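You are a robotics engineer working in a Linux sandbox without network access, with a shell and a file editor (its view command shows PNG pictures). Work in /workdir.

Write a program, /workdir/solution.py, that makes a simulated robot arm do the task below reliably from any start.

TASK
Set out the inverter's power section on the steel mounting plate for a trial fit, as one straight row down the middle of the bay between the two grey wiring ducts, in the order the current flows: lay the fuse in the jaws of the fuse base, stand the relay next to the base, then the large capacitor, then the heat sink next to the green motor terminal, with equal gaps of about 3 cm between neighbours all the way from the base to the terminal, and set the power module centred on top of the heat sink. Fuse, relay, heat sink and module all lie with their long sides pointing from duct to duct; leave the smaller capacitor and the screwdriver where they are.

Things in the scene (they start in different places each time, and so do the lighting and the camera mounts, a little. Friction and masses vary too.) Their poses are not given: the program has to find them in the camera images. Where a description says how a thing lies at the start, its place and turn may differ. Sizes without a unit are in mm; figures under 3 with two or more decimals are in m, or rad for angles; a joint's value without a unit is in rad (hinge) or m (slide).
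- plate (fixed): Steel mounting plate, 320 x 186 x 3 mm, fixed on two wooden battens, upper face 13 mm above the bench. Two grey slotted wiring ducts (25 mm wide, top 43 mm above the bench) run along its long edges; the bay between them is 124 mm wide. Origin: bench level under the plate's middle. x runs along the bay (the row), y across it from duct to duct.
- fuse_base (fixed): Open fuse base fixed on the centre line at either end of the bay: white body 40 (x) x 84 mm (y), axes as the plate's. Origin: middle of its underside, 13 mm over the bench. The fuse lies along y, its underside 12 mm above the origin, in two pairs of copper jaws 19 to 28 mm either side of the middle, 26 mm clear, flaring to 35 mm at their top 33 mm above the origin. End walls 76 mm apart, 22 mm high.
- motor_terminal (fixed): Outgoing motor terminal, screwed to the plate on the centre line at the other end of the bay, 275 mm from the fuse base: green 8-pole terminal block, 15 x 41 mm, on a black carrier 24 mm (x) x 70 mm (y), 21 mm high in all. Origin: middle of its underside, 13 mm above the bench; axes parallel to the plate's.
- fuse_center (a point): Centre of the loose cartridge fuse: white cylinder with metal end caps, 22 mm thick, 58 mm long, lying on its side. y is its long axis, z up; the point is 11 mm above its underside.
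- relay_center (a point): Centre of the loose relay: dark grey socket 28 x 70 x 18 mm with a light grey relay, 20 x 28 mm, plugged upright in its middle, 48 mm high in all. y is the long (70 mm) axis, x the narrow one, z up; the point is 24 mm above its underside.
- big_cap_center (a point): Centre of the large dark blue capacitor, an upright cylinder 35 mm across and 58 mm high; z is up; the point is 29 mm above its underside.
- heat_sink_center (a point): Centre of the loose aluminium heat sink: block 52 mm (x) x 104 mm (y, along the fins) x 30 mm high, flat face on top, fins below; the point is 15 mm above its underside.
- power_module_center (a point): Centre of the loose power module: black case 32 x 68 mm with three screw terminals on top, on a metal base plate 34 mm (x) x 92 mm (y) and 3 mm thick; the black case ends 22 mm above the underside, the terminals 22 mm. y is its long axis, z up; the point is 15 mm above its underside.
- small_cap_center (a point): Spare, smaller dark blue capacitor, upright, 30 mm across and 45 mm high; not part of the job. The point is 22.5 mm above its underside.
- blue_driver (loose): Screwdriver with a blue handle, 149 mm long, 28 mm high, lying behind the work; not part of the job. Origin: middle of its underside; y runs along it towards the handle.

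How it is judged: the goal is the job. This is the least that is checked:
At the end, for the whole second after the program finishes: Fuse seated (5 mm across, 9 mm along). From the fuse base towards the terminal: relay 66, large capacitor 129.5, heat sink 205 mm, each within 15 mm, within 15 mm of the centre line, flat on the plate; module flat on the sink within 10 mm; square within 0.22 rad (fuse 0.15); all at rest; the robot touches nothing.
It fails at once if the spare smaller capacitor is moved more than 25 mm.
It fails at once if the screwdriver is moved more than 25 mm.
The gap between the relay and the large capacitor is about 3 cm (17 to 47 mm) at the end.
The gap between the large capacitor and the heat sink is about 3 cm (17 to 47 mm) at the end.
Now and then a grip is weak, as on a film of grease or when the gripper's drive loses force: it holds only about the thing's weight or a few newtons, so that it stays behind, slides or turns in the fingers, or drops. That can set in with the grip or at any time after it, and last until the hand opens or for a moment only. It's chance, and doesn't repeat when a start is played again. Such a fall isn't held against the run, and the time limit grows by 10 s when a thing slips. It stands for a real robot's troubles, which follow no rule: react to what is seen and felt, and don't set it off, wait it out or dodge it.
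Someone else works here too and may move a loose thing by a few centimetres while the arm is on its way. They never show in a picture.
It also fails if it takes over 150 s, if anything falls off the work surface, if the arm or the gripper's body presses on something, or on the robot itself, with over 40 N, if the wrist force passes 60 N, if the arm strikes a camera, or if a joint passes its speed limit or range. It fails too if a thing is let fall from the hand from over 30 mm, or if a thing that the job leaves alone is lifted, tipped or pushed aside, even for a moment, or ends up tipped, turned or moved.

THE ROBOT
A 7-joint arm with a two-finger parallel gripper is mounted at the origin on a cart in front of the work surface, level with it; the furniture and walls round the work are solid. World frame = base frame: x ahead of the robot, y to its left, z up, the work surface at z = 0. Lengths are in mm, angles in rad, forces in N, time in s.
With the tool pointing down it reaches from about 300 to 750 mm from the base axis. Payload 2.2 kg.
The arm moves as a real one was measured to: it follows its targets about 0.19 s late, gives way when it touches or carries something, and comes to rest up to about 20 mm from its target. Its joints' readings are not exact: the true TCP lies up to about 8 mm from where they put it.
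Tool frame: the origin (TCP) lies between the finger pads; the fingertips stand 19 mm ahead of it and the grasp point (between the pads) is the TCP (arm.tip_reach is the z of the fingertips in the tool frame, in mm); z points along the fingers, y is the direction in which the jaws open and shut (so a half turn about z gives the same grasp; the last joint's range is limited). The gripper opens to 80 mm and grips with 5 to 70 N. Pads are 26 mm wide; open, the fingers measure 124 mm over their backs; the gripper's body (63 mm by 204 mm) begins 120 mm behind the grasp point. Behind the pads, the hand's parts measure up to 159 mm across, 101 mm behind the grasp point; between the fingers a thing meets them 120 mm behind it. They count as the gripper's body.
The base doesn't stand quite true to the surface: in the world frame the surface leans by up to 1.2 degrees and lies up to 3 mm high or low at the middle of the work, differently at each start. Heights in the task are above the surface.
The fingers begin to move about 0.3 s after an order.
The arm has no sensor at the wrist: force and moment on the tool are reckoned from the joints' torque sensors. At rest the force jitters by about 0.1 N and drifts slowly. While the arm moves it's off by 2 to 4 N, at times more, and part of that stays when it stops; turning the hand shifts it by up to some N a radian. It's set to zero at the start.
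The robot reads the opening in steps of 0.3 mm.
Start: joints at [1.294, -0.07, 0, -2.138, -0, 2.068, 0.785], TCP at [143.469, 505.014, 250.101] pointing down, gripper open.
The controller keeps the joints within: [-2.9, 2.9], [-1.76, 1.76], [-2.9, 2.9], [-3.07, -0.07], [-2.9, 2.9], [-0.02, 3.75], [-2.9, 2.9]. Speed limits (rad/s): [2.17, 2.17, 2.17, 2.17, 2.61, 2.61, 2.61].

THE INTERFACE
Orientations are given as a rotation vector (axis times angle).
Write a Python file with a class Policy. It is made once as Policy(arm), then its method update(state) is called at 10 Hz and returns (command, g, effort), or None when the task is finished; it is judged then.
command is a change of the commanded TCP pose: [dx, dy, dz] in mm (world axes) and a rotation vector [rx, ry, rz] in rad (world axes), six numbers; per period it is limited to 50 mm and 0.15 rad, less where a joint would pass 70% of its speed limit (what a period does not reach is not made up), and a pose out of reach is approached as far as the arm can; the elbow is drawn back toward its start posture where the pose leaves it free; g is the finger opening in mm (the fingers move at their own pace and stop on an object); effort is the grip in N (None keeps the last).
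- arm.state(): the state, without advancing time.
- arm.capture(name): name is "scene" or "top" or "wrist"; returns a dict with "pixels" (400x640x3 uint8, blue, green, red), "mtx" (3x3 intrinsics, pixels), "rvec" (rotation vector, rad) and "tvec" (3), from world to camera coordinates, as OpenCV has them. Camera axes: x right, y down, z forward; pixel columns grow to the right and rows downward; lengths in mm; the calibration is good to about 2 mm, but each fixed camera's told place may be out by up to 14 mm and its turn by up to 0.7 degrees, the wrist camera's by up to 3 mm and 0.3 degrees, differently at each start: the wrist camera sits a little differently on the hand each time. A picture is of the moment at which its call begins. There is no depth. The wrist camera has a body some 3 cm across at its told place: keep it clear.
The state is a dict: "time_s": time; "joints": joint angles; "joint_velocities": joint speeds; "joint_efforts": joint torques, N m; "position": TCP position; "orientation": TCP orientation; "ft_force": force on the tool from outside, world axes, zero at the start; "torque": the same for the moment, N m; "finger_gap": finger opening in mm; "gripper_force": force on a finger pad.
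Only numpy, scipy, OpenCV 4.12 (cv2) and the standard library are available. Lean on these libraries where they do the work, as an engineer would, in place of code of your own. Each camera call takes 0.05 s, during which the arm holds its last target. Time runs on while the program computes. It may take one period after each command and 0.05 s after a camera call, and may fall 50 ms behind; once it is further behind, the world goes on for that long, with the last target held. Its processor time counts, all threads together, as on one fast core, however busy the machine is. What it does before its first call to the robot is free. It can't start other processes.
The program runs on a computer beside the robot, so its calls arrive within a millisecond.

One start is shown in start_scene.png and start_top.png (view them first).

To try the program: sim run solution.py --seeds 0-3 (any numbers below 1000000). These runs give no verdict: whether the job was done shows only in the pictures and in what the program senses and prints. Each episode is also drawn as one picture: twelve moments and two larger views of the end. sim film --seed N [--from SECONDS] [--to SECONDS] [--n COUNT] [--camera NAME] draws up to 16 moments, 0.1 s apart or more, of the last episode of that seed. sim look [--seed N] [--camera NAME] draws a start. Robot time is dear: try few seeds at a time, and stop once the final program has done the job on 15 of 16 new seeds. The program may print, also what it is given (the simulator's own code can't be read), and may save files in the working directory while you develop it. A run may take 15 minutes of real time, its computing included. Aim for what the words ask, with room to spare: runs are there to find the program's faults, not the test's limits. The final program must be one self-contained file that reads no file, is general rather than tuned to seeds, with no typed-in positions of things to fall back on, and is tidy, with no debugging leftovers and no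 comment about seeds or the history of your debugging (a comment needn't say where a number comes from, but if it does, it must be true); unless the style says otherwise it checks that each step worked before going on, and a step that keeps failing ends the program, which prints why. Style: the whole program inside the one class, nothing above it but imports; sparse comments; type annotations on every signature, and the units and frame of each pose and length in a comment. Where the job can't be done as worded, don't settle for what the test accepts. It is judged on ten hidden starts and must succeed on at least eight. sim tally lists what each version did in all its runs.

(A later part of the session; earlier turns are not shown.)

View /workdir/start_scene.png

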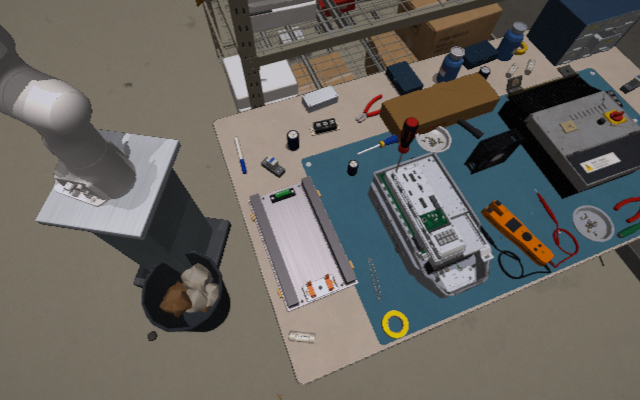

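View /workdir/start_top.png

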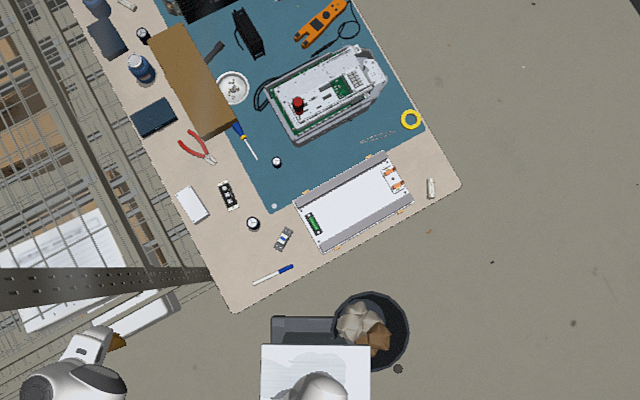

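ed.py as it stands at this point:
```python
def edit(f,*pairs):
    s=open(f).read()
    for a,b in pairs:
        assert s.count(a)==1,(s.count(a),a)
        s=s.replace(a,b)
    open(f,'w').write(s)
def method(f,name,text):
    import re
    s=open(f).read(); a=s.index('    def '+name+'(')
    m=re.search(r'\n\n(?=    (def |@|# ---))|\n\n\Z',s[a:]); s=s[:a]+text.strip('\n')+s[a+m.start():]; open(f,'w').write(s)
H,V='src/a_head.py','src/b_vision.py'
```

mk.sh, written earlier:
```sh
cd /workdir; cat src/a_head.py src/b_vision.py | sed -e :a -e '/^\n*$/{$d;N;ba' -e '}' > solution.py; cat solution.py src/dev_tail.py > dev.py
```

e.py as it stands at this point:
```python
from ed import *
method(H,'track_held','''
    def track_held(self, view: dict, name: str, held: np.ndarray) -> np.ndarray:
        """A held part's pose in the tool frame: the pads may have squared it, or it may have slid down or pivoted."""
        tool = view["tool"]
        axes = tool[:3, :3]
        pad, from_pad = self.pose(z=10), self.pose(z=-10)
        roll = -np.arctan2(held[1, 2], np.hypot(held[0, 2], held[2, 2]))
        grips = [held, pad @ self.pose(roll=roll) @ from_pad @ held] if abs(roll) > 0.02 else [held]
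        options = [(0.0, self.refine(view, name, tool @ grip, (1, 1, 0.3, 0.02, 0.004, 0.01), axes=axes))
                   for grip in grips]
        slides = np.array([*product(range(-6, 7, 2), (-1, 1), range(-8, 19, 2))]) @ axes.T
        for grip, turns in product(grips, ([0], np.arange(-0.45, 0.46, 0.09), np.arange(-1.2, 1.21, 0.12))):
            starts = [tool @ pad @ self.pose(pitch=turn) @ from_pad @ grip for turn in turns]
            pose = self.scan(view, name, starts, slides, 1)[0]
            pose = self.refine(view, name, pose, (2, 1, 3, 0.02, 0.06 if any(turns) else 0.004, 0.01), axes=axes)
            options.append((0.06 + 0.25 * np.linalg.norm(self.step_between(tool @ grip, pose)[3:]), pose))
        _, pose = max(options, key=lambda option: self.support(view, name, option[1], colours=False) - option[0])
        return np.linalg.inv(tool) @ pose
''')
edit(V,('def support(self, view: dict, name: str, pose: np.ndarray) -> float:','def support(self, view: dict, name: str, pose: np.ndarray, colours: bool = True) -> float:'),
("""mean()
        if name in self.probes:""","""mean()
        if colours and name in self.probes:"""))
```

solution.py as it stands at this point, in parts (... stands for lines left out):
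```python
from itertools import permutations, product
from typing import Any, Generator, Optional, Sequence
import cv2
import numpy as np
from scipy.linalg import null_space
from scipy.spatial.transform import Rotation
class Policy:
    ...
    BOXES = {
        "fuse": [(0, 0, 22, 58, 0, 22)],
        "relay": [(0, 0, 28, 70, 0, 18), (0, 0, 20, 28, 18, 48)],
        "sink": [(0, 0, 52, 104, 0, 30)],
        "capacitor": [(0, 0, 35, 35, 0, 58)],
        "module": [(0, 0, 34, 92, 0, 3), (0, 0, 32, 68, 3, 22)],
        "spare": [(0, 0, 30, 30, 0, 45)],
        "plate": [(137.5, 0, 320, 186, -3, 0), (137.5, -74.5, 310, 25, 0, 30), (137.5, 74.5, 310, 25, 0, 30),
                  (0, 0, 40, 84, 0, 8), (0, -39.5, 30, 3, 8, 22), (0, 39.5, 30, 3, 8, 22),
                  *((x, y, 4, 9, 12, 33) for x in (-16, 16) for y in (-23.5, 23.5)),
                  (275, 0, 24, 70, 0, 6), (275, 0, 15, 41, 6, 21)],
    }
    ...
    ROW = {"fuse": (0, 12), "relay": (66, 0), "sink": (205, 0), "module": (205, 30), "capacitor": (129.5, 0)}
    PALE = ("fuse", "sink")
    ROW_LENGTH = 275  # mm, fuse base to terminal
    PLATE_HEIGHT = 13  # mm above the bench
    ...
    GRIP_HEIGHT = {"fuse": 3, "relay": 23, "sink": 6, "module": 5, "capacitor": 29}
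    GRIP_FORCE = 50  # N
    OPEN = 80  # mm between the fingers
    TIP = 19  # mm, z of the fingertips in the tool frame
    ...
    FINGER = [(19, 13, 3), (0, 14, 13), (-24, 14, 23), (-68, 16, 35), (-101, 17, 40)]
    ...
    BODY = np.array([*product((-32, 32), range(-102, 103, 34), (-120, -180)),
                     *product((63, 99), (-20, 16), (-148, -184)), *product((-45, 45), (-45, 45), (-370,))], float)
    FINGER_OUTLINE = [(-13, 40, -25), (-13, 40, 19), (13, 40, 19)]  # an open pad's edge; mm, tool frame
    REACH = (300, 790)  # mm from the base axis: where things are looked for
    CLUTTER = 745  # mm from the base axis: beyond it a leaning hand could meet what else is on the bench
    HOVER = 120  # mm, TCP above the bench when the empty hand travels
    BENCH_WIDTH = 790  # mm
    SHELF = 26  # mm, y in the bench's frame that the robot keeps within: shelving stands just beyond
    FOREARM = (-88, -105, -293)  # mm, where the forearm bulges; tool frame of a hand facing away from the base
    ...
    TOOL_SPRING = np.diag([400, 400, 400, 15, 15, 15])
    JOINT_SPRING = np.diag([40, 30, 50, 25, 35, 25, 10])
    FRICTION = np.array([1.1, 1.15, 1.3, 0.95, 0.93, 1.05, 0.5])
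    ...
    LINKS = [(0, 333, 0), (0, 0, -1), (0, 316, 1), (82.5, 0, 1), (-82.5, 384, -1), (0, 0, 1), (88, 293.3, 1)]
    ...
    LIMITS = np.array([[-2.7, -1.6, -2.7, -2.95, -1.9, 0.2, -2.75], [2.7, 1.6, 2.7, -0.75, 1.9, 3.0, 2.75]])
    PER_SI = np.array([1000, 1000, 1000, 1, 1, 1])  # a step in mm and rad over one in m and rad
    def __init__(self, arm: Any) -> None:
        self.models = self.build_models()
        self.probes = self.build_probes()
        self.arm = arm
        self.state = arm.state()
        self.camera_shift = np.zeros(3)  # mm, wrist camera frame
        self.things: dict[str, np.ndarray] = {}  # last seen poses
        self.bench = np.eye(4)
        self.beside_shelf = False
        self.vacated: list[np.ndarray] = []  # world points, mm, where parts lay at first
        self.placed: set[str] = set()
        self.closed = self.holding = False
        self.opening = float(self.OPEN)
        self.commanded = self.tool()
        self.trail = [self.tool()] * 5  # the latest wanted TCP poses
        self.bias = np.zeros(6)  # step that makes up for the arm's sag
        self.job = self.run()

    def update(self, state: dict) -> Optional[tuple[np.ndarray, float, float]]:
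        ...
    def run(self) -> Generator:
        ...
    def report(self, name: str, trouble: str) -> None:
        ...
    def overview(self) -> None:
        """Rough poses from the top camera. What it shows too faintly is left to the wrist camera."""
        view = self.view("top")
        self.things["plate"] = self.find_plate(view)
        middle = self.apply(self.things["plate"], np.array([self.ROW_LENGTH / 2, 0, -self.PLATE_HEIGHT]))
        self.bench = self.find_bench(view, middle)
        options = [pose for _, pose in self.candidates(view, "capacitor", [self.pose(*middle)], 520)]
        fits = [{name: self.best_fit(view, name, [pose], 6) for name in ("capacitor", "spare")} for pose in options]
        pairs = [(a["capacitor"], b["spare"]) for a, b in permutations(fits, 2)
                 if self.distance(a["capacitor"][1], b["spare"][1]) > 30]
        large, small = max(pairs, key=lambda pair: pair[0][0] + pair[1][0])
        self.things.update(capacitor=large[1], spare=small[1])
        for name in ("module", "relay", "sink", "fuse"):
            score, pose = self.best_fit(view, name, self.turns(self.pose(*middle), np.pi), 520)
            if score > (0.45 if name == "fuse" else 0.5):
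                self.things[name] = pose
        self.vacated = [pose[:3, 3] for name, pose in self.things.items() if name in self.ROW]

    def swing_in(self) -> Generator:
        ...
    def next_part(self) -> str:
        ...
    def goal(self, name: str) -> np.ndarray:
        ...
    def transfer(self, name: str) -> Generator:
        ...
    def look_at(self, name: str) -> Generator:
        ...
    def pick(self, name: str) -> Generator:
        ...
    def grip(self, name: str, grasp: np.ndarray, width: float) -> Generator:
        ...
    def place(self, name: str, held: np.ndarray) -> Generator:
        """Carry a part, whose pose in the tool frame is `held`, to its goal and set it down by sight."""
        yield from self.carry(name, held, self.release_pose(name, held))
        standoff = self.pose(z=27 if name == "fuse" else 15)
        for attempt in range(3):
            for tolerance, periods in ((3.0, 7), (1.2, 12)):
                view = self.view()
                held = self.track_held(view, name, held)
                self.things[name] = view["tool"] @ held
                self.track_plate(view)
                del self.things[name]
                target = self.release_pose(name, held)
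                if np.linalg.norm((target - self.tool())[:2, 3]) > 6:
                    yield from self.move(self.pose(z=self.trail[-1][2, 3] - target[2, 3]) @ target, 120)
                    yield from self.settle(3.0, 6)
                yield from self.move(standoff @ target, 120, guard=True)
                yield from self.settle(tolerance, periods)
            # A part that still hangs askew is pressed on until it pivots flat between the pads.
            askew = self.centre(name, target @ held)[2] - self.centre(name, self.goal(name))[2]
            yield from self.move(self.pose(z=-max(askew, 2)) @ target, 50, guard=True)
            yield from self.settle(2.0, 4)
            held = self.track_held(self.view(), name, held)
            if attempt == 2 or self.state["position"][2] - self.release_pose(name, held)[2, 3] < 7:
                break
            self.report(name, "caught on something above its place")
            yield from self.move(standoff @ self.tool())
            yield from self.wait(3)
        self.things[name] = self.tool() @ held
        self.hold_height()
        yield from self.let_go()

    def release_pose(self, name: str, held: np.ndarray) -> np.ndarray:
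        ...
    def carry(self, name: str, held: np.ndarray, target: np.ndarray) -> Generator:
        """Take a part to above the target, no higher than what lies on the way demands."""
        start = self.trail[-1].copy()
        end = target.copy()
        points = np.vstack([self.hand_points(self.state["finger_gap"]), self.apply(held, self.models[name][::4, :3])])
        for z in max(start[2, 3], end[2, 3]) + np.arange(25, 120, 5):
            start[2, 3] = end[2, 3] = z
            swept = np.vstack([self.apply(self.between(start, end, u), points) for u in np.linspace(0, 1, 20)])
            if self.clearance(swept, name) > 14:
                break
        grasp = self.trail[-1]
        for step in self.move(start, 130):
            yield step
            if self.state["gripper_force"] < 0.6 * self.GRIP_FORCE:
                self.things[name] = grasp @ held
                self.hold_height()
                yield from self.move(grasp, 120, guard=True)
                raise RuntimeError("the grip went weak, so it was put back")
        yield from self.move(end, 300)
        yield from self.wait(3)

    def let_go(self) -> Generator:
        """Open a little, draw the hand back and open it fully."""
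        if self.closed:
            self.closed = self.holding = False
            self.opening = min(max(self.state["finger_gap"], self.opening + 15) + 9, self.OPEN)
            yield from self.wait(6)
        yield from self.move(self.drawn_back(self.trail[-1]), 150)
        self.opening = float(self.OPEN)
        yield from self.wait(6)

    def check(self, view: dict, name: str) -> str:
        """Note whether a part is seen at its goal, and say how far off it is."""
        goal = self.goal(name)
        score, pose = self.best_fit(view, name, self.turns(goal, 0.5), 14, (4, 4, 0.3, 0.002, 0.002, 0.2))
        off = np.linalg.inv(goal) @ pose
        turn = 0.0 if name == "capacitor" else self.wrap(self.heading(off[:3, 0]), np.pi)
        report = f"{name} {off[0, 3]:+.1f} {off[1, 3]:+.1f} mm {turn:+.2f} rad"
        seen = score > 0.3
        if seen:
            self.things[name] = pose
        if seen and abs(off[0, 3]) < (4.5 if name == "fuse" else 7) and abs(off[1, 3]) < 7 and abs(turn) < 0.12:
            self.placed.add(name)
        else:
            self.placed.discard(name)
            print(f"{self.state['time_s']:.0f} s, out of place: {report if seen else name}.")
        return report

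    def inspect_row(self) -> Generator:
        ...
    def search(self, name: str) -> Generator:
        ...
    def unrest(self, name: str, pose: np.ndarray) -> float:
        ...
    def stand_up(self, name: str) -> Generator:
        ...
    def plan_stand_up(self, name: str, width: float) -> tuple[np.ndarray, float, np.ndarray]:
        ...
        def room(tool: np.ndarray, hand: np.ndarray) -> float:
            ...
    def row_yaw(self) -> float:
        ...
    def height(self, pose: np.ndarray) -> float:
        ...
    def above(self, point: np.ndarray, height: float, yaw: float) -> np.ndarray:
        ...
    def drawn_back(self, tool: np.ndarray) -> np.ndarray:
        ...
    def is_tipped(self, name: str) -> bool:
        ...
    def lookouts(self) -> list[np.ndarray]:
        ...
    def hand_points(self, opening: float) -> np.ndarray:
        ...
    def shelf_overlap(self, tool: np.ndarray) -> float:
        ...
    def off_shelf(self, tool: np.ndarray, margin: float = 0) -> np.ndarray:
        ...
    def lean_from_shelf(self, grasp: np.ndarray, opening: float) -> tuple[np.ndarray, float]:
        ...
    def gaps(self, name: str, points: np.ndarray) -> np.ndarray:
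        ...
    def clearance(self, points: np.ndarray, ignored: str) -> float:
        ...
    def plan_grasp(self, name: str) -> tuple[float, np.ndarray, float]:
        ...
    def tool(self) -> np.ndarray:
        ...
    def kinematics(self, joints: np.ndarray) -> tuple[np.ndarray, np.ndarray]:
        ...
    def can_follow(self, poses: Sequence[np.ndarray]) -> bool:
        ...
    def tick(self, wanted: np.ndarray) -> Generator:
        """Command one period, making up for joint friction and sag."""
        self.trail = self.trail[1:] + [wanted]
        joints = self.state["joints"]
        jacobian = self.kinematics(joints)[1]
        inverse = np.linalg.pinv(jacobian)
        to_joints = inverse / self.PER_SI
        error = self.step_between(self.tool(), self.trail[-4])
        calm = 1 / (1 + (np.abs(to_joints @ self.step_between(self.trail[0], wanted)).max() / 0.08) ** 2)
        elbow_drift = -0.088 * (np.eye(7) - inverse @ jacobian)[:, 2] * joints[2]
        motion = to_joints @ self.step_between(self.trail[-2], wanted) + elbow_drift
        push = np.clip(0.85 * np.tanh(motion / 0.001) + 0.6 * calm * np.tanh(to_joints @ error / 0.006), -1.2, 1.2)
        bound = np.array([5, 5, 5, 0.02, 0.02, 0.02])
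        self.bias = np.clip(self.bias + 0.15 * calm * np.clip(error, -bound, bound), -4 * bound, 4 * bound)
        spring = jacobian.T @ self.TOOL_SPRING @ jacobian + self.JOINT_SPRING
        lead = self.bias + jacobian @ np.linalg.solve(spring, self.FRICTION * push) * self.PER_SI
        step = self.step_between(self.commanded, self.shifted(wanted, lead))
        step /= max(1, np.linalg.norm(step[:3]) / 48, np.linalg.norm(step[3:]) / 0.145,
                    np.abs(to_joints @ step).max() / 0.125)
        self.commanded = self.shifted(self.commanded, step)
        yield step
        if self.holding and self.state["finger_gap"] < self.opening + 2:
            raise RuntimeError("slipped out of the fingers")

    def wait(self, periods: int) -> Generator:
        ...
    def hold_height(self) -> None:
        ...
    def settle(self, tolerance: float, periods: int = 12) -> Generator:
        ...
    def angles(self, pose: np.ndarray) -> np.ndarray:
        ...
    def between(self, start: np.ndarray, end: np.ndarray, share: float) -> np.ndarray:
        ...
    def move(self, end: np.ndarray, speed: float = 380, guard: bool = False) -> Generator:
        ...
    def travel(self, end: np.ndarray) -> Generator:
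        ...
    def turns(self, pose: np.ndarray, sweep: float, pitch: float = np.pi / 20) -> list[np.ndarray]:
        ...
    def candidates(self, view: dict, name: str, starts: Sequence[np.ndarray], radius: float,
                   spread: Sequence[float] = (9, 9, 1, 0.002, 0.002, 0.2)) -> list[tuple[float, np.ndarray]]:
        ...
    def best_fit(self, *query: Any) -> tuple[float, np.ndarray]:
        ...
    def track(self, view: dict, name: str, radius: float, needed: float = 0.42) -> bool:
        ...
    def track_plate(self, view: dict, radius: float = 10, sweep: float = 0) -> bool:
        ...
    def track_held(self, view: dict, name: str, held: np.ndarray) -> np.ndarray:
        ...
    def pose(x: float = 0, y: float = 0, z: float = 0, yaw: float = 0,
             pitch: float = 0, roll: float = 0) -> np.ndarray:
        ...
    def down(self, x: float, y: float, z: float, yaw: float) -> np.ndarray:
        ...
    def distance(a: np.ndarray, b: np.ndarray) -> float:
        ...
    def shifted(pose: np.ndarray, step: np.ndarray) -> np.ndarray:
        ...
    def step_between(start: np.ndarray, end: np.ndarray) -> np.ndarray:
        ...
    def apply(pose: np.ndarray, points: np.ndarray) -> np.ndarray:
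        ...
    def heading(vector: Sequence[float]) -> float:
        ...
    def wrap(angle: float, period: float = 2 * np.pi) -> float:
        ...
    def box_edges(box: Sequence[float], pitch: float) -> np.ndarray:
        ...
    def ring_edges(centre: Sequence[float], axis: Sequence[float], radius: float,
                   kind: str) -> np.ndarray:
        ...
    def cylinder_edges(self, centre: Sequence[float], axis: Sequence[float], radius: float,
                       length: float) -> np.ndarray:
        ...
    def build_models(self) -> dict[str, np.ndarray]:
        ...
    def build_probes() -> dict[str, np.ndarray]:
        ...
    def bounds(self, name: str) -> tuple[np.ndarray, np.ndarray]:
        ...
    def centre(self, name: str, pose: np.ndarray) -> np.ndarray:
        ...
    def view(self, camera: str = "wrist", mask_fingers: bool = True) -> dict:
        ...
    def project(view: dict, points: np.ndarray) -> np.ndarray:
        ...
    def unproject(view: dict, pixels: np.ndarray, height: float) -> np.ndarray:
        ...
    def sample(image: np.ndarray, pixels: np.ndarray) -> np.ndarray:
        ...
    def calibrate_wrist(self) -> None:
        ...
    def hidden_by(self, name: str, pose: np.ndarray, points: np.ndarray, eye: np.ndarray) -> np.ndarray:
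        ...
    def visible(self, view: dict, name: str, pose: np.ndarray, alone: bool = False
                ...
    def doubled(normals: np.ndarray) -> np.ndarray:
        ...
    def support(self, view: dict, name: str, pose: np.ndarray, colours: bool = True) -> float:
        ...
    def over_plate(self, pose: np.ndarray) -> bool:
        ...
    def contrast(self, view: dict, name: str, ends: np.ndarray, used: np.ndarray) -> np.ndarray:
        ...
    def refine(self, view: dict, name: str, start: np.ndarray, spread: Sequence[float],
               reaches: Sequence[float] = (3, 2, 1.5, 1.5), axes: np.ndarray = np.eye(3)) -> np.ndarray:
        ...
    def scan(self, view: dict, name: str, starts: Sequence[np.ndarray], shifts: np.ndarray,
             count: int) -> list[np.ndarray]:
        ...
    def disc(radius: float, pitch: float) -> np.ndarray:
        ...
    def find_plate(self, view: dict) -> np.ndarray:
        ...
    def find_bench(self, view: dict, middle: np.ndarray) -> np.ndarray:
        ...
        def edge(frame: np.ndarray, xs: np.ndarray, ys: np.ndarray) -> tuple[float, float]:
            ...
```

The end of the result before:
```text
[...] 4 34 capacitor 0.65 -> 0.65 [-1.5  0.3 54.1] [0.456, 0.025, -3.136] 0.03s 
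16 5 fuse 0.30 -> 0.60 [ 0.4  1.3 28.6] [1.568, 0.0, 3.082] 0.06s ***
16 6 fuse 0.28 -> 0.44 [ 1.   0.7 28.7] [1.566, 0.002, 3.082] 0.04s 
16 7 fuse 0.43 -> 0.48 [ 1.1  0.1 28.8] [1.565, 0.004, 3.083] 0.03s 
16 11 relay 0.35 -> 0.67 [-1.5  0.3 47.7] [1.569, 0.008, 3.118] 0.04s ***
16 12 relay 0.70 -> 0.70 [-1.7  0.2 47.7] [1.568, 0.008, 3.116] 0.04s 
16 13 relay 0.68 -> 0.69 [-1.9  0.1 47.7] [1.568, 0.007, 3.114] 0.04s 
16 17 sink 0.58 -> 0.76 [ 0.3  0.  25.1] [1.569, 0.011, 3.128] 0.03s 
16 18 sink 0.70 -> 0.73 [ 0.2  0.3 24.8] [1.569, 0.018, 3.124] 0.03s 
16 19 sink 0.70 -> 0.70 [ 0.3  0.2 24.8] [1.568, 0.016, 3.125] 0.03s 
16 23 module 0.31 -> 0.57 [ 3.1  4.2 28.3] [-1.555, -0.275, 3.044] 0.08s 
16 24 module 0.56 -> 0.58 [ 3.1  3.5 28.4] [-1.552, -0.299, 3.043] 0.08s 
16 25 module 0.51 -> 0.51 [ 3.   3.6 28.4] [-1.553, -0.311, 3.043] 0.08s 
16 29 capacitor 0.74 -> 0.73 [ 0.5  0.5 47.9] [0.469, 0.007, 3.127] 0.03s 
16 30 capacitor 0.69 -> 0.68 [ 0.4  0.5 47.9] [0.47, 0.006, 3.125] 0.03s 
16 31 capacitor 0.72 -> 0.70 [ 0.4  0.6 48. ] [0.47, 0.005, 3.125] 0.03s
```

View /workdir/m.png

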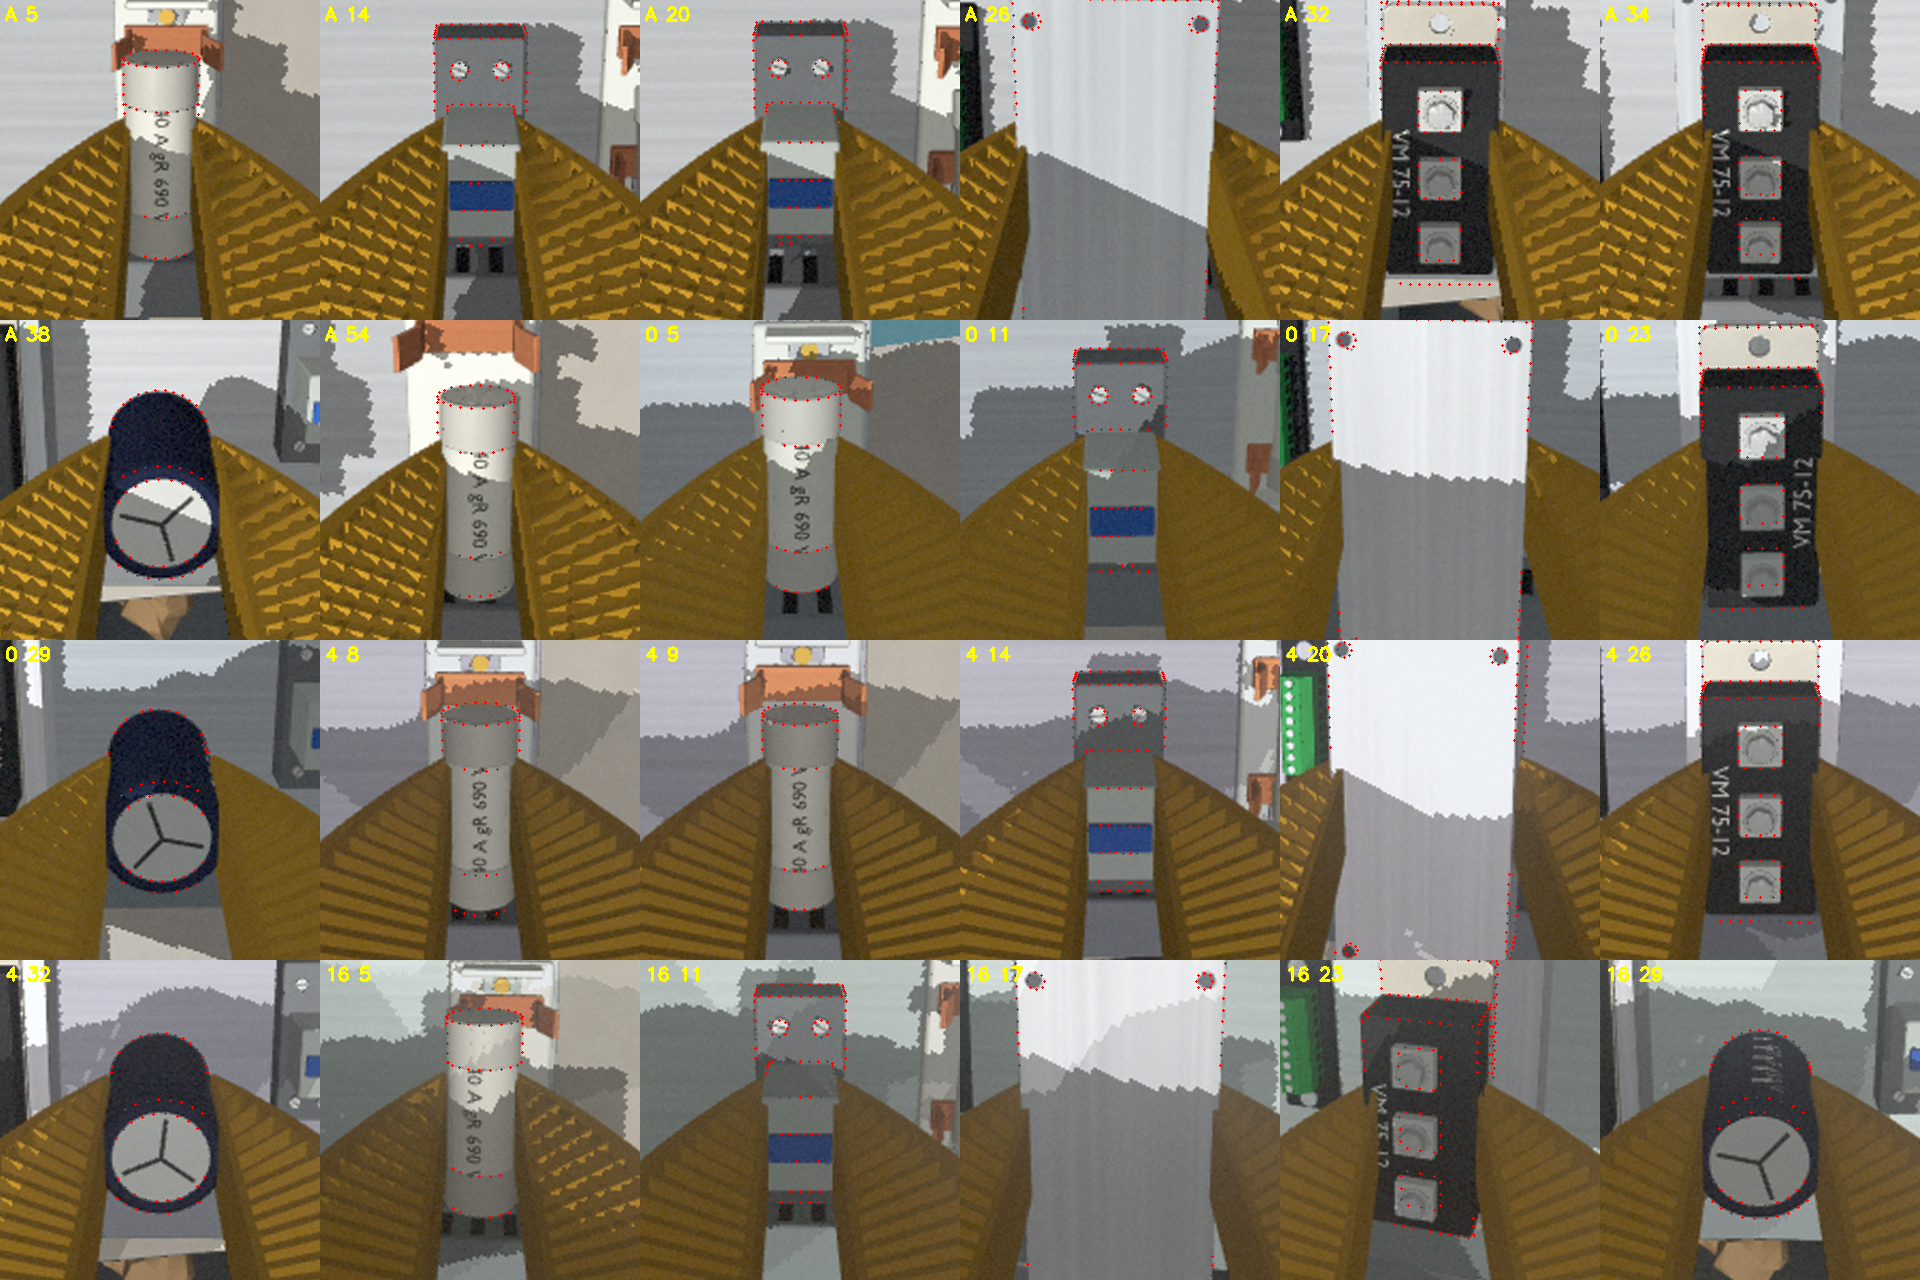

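```bash
cd /workdir && export OMP_NUM_THREADS=1 && cat > e.py <<'E'
from ed import *
edit(H,("options.append((0.06 + 0.25 * np.linalg.norm(self.step_between(tool @ grip, pose)[3:]), pose))",
"""doubt = 0.25 * np.linalg.norm(self.step_between(tool @ grip, pose)[3:])
            options.append((doubt + (0.06 if self.weakened else 0.22), pose))
        self.weakened = False"""),
("self.closed = self.holding = False\n        self.opening = float","self.closed = self.holding = False\n        self.weakened = False  # the pad force has dipped since the held part was last seen\n        self.opening = float"),
("""        yield step
        if self.holding and""","""        yield step
        self.weakened = self.holding and (self.weakened or self.state["gripper_force"] < 0.6 * self.GRIP_FORCE)
        if self.holding and"""),
("-max(askew, 2)","-max(askew, 3)"),
("""        if seen:
            self.things[name] = pose
""","""        self.things[name] = pose
        if not seen:
            del self.things[name]
"""))
E
python3 e.py; sh mk.sh; grep -h "fit [a-z]* 14 " d/run0.txt d/run4.txt d/run16.txt d/run2.txt d/run1.txt | awk '{a[$4]=a[$4]" "$6} END{for(k in a)print k,a[k]}'; cat d/run2.txt | cut -c1-150 | sed -n 1,400p | grep -n "v1[17] \|v4[0-9] \|v5[0-9] " | head -80
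```

```text
capacitor  0.91 0.94 0.91 0.95 0.90 0.94 0.94 0.91 0.93 0.94
sink  0.80 0.78 0.75 0.79 0.70 0.76 0.69 0.71 0.76 0.72
relay  0.80 0.76 0.77 0.76 0.80 0.75 0.75 0.74 0.76 0.75
module  0.84 0.84 0.84 0.84 0.73 0.83 0.84 0.76 0.79 0.81 0.83
fuse  0.57 0.45 0.60 0.39 0.58 0.46 -0.20 0.61 0.45 0.34
48:29.2 v11 plate True 0.58 [602.8, -175.7, 13.1] [1.988, 0.004, -0.002]
49:29.2 v11 fit fuse 14 -0.20 [602.3, -174.3, 25.1] [1.7, 0.004, -0.002] d [-0.5, 1.3, 0.0] h 25.0
63:49.4 v17 plate True 0.62 [604.0, -176.9, 14.3] [1.986, 0.003, -0.002]
64:49.4 v17 fit relay 195 0.74 [553.8, -77.8, 1.3] [-1.145, 0.011, 0.0] d [-11.4, 11.1, 0.4] h 0.4
65:49.4 v17 fit relay 195 0.78 [556.9, -77.8, 13.9] [-1.151, -0.012, 0.006] d [-8.3, 11.2, -0.0] h 13.0
66:49.4 v17 fit relay 195 0.56 [560.4, -78.8, 43.7] [-1.143, 0.009, -0.061] d [-4.8, 10.2, -0.2] h 42.8
117:100.5 v40 held capacitor 0.89 [-44.3, -1.0, 60.2] [0.074, -0.592, 3.112] was [0.9, -0.2, 47.3] [0.065, 0.009, -3.134]
118:100.5 v40 LETGO [-2.8, -0.14, 0.0, -0.0, 0.01, -0.0] [-3.1 -2.8  1.6]
119:102.4 v41 plate True 0.60 [604.3, -175.3, 14.7] [1.988, 0.001, -0.004]
120:102.4 v41 fit capacitor 14 0.94 [549.2, -56.6, 14.7] [1.878, 0.001, -0.005] d [-2.7, 0.2, 0.0] h 13.0
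121:105.7 v42 fit fuse 12 0.34 [596.2, -172.0, 41.7] [-1.035, 0.002, 1.116] d [-7.2, 4.5, -0.6] h 40.0
122:105.7 v42 fit fuse 70 0.46 [587.8, -174.9, 42.0] [-1.233, 0.005, 0.993] d [-15.6, 1.6, -0.3] h 40.3
123:109.4 v43 plate True 0.53 [602.9, -177.7, 12.1] [1.989, 0.001, -0.005]
124:109.4 v43 fit fuse 197 0.39 [449.0, -95.3, -1.4] [0.403, -0.0, -0.001] d [-73.6, 112.0, 0.0] h 0.1
125:109.4 v43 fit fuse 197 0.44 [589.6, -183.9, 11.9] [-1.121, -0.001, 0.004] d [67.0, 23.5, 0.3] h 12.8
126:109.4 v43 fit fuse 197 0.43 [463.6, -106.1, 41.7] [0.499, -0.002, 0.004] d [-59.0, 101.2, 0.1] h 43.1
127:109.4 v43 fit fuse 197 0.47 [460.3, -114.2, 12.6] [-2.51, 0.001, 0.416] d [-62.3, 93.2, 1.5] h 14.0
128:109.4 v43 fit fuse 197 0.47 [461.2, -109.2, 25.7] [-2.51, 0.01, 0.415] d [-61.5, 98.1, 1.6] h 27.1
129:109.4 v43 fit fuse 197 0.49 [470.5, -111.3, 55.3] [-2.553, 0.021, 0.317] d [-52.1, 96.1, 1.2] h 56.7
130:112.6 v44 plate True 0.55 [602.4, -178.7, 11.1] [1.987, 0.002, -0.005]
131:112.6 v44 fit fuse 248 0.41 [457.5, -115.0, -2.2] [0.593, -0.0, -0.001] d [-107.7, 139.6, 0.0] h 0.4
132:112.6 v44 fit fuse 248 0.46 [463.3, -121.6, 10.8] [0.493, -0.001, 0.006] d [-101.9, 133.1, 0.1] h 13.4
133:112.6 v44 fit fuse 248 0.45 [588.8, -182.5, 40.6] [-1.182, 0.0, 0.003] d [23.7, 72.2, -0.2] h 42.6
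134:112.6 v44 fit fuse 248 0.48 [461.3, -117.6, 11.1] [-2.548, 0.013, 0.371] d [-103.9, 137.0, 0.8] h 13.7
135:112.6 v44 fit fuse 248 0.51 [471.4, -129.5, 23.7] [-2.55, 0.015, 0.342] d [-93.7, 125.1, 0.4] h 26.2
136:112.6 v44 fit fuse 248 0.51 [471.5, -115.1, 53.4] [-2.576, 0.01, 0.324] d [-93.6, 139.5, 0.1] h 55.9
137:117.0 v45 plate True 0.77 [605.9, -173.6, 18.4] [1.987, 0.002, -0.005]
138:117.0 v45 fit fuse 241 0.37 [347.5, 159.4, 4.6] [0.137, 0.0, -0.001] d [-91.8, -37.9, -0.0] h 0.4
139:117.0 v45 fit fuse 241 0.31 [527.8, 64.8, 17.6] [-1.264, -0.001, 0.002] d [88.6, -132.5, 0.0] h 12.5
140:117.0 v45 fit fuse 241 0.47 [522.7, 76.4, 47.7] [-1.177, -0.001, -0.003] d [83.4, -120.9, 0.1] h 42.6
141:117.0 v45 fit fuse 241 0.58 [513.2, -24.7, 17.0] [-0.859, -0.008, 0.431] d [74.0, -222.0, -0.1] h 12.1
142:117.0 v45 fit fuse 241 0.46 [502.2, 59.6, 31.0] [-0.914, 0.013, 0.454] d [63.0, -137.7, 0.9] h 26.0
143:117.0 v45 fit fuse 241 0.58 [452.3, 360.6, 57.9] [2.364, -0.026, 0.507] d [13.0, 163.3, -2.2] h 53.0
144:121.9 v46 plate True 0.57 [604.7, -177.6, 15.0] [1.986, 0.002, -0.005]
145:121.9 v46 fit fuse 245 0.26 [689.3, -189.7, 1.6] [-1.094, 0.0, 0.003] d [140.7, -140.2, 0.0] h -0.7
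146:121.9 v46 fit fuse 245 0.02 [612.2, -163.8, 14.6] [-1.263, 0.0, -0.011] d [63.6, -114.2, -0.0] h 12.6
147:121.9 v46 fit fuse 245 0.18 [433.7, -67.9, 44.6] [-0.953, 0.0, -0.004] d [-114.9, -18.3, 0.0] h 43.4
148:121.9 v46 fit fuse 245 0.51 [428.9, -42.4, 13.7] [0.35, 0.021, 0.446] d [-119.7, 7.2, -0.5] h 12.5
149:121.9 v46 fit fuse 245 0.35 [508.5, 43.0, 27.2] [-1.299, 0.002, 0.419] d [-40.1, 92.6, 0.0] h 25.6
150:121.9 v46 fit fuse 245 0.12 [577.8, -163.7, 54.2] [1.954, -0.028, 0.333] d [29.2, -114.2, -3.0] h 52.3
151:127.5 v47 fit fuse 12 0.25 [419.6, -39.3, 13.1] [0.434, -0.003, 0.492] d [-5.0, -3.3, -0.0] h 12.0
152:127.5 v47 fit fuse 70 0.25 [402.3, 27.0, 13.2] [0.47, 0.001, 0.492] d [-22.3, 63.0, 0.0] h 12.1
153:127.5 v47 LETGO [0.8, 2.71, -2.15, -0.0, 0.01, 0.0] [-0.3  0.3 -0.3]
154:130.9 v48 plate True 0.57 [603.8, -177.2, 14.2] [1.987, 0.001, -0.005]
155:130.9 v48 fit fuse 195 0.37 [392.3, 92.2, 0.4] [0.443, -0.0, 0.0] d [-43.2, 185.3, 0.0] h -0.0
156:130.9 v48 fit fuse 195 0.26 [568.2, -69.6, 13.4] [0.729, 0.0, 0.001] d [132.7, 23.5, 0.0] h 12.3
157:130.9 v48 fit fuse 195 0.32 [536.5, -206.6, 43.5] [-0.855, 0.001, 0.018] d [101.0, -113.5, 0.1] h 42.6
158:130.9 v48 fit fuse 195 0.40 [568.7, -143.0, 14.5] [-2.52, 0.002, 0.448] d [133.2, -49.9, 1.6] h 13.4
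159:130.9 v48 fit fuse 195 0.35 [566.7, -72.9, 26.0] [-2.655, 0.018, 0.425] d [131.1, 20.2, 0.1] h 24.8
160:130.9 v48 fit fuse 195 0.44 [525.1, -182.2, 61.0] [-2.757, -0.086, 0.421] d [89.6, -89.1, 5.1] h 60.1
161:133.9 v49 plate True 0.53 [602.3, -178.4, 11.0] [1.987, 0.002, -0.005]
162:133.9 v49 fit fuse 249 0.39 [453.0, -105.8, -2.3] [0.405, -0.0, 0.003] d [-111.4, 150.5, 0.0] h 0.5
163:133.9 v49 fit fuse 249 0.47 [465.5, -125.6, 10.8] [0.507, -0.002, 0.003] d [-98.9, 130.7, 0.1] h 13.5
164:133.9 v49 fit fuse 249 0.46 [588.7, -182.5, 40.5] [-1.194, 0.001, 0.006] d [24.3, 73.8, -0.2] h 42.6
165:133.9 v49 fit fuse 249 0.49 [465.5, -124.9, 11.1] [-2.531, 0.016, 0.354] d [-98.9, 131.4, 0.9] h 13.8
166:133.9 v49 fit fuse 249 0.51 [472.3, -131.6, 23.6] [-2.546, 0.001, 0.344] d [-92.1, 124.7, 0.3] h 26.2
167:133.9 v49 fit fuse 249 0.52 [484.5, -139.4, 52.8] [-2.538, -0.009, 0.374] d [-79.9, 116.9, -0.4] h 55.4
168:138.4 v50 plate True 0.77 [605.9, -173.7, 18.5] [1.986, 0.002, -0.005]
169:138.4 v50 fit fuse 241 0.39 [378.9, 71.8, 4.4] [1.423, 0.0, 0.01] d [-61.6, -123.5, -0.0] h 0.2
170:138.4 v50 fit fuse 241 0.41 [356.0, 62.9, 17.4] [-1.114, -0.0, -0.002] d [-84.5, -132.4, 0.0] h 13.3
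171:138.4 v50 fit fuse 241 0.43 [503.5, 68.6, 47.6] [-1.144, -0.0, -0.014] d [63.0, -126.7, 0.2] h 42.7
172:138.4 v50 fit fuse 241 0.61 [513.1, -24.7, 16.9] [-0.852, -0.022, 0.45] d [72.6, -220.0, -0.0] h 12.0
173:138.4 v50 fit fuse 241 0.41 [477.8, 48.9, 30.0] [1.992, 0.007, 0.31] d [37.2, -146.5, 0.1] h 25.2
174:138.4 v50 fit fuse 241 0.65 [453.3, 359.8, 57.5] [2.364, 0.051, 0.504] d [12.8, 164.4, -2.5] h 52.9
175:143.7 v51 plate True 0.57 [604.7, -177.6, 15.0] [1.985, 0.002, -0.005]
176:143.7 v51 fit fuse 245 0.35 [424.9, -50.5, 1.5] [0.422, 0.003, 0.003] d [-124.5, 1.2, -0.0] h 0.5
177:143.7 v51 fit fuse 245 0.13 [572.8, -178.9, 14.6] [-0.826, 0.0, 0.004] d [23.5, -127.1, -0.0] h 12.7
178:143.7 v51 fit fuse 245 0.20 [438.4, -70.1, 44.6] [-1.135, 0.001, -0.005] d [-110.9, -18.3, 0.0] h 43.5
179:143.7 v51 fit fuse 245 0.48 [431.6, -46.3, 13.6] [0.337, -0.004, 0.438] d [-117.8, 5.4, -0.5] h 12.5
180:143.7 v51 fit fuse 245 0.13 [594.3, -166.0, 26.7] [-1.066, 0.008, 0.499] d [45.0, -114.3, -0.4] h 24.8
181:143.7 v51 fit fuse 245 0.49 [568.3, 87.3, 60.1] [-2.78, -0.022, 0.541] d [19.0, 139.1, 3.0] h 58.4
182:148.2 v52 fit fuse 12 0.60 [580.2, -187.1, 25.9] [1.99, 0.0, 0.301] d [-1.4, 0.3, -0.0] h 24.1
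183:148.2 v52 fit fuse 70 0.59 [580.2, -187.1, 25.9] [1.991, -0.0, 0.301] d [-1.4, 0.4, -0.0] h 24.1
184:150.1 v53 fit fuse 12 0.61 [580.1, -186.0, 26.4] [1.997, -0.002, 0.309] d [-0.1, 1.1, 0.4] h 24.5
185:150.1 v53 fit fuse 60 0.61 [579.9, -186.4, 26.1] [1.982, -0.002, 0.31] d [-0.3, 0.7, 0.2] h 24.3
186:151.1 v53 GRIP fuse open 44 room 1.8
187:153.0 v53 gripped 18.9 66.99910133262165 [2.08, -1.57, 1.31, -0.0, -0.01, 0.01] [-0.7  0.1 -1.5]
188:154.7 v54 held fuse 0.64 [-1.2, -1.3, 23.6] [-1.564, 0.013, -3.138] was [-0.9, -2.5, 23.6] [-1.568, 0.008, -3.138]
189:154.7 v54 plate True 0.62 [602.8, -175.1, 13.1] [1.985, 0.002, -0.004]
190:156.5 v55 held fuse 0.65 [-1.2, -1.0, 23.5] [-1.564, 0.015, -3.137] was [-1.2, -1.3, 23.6] [-1.564, 0.013, -3.138]
```

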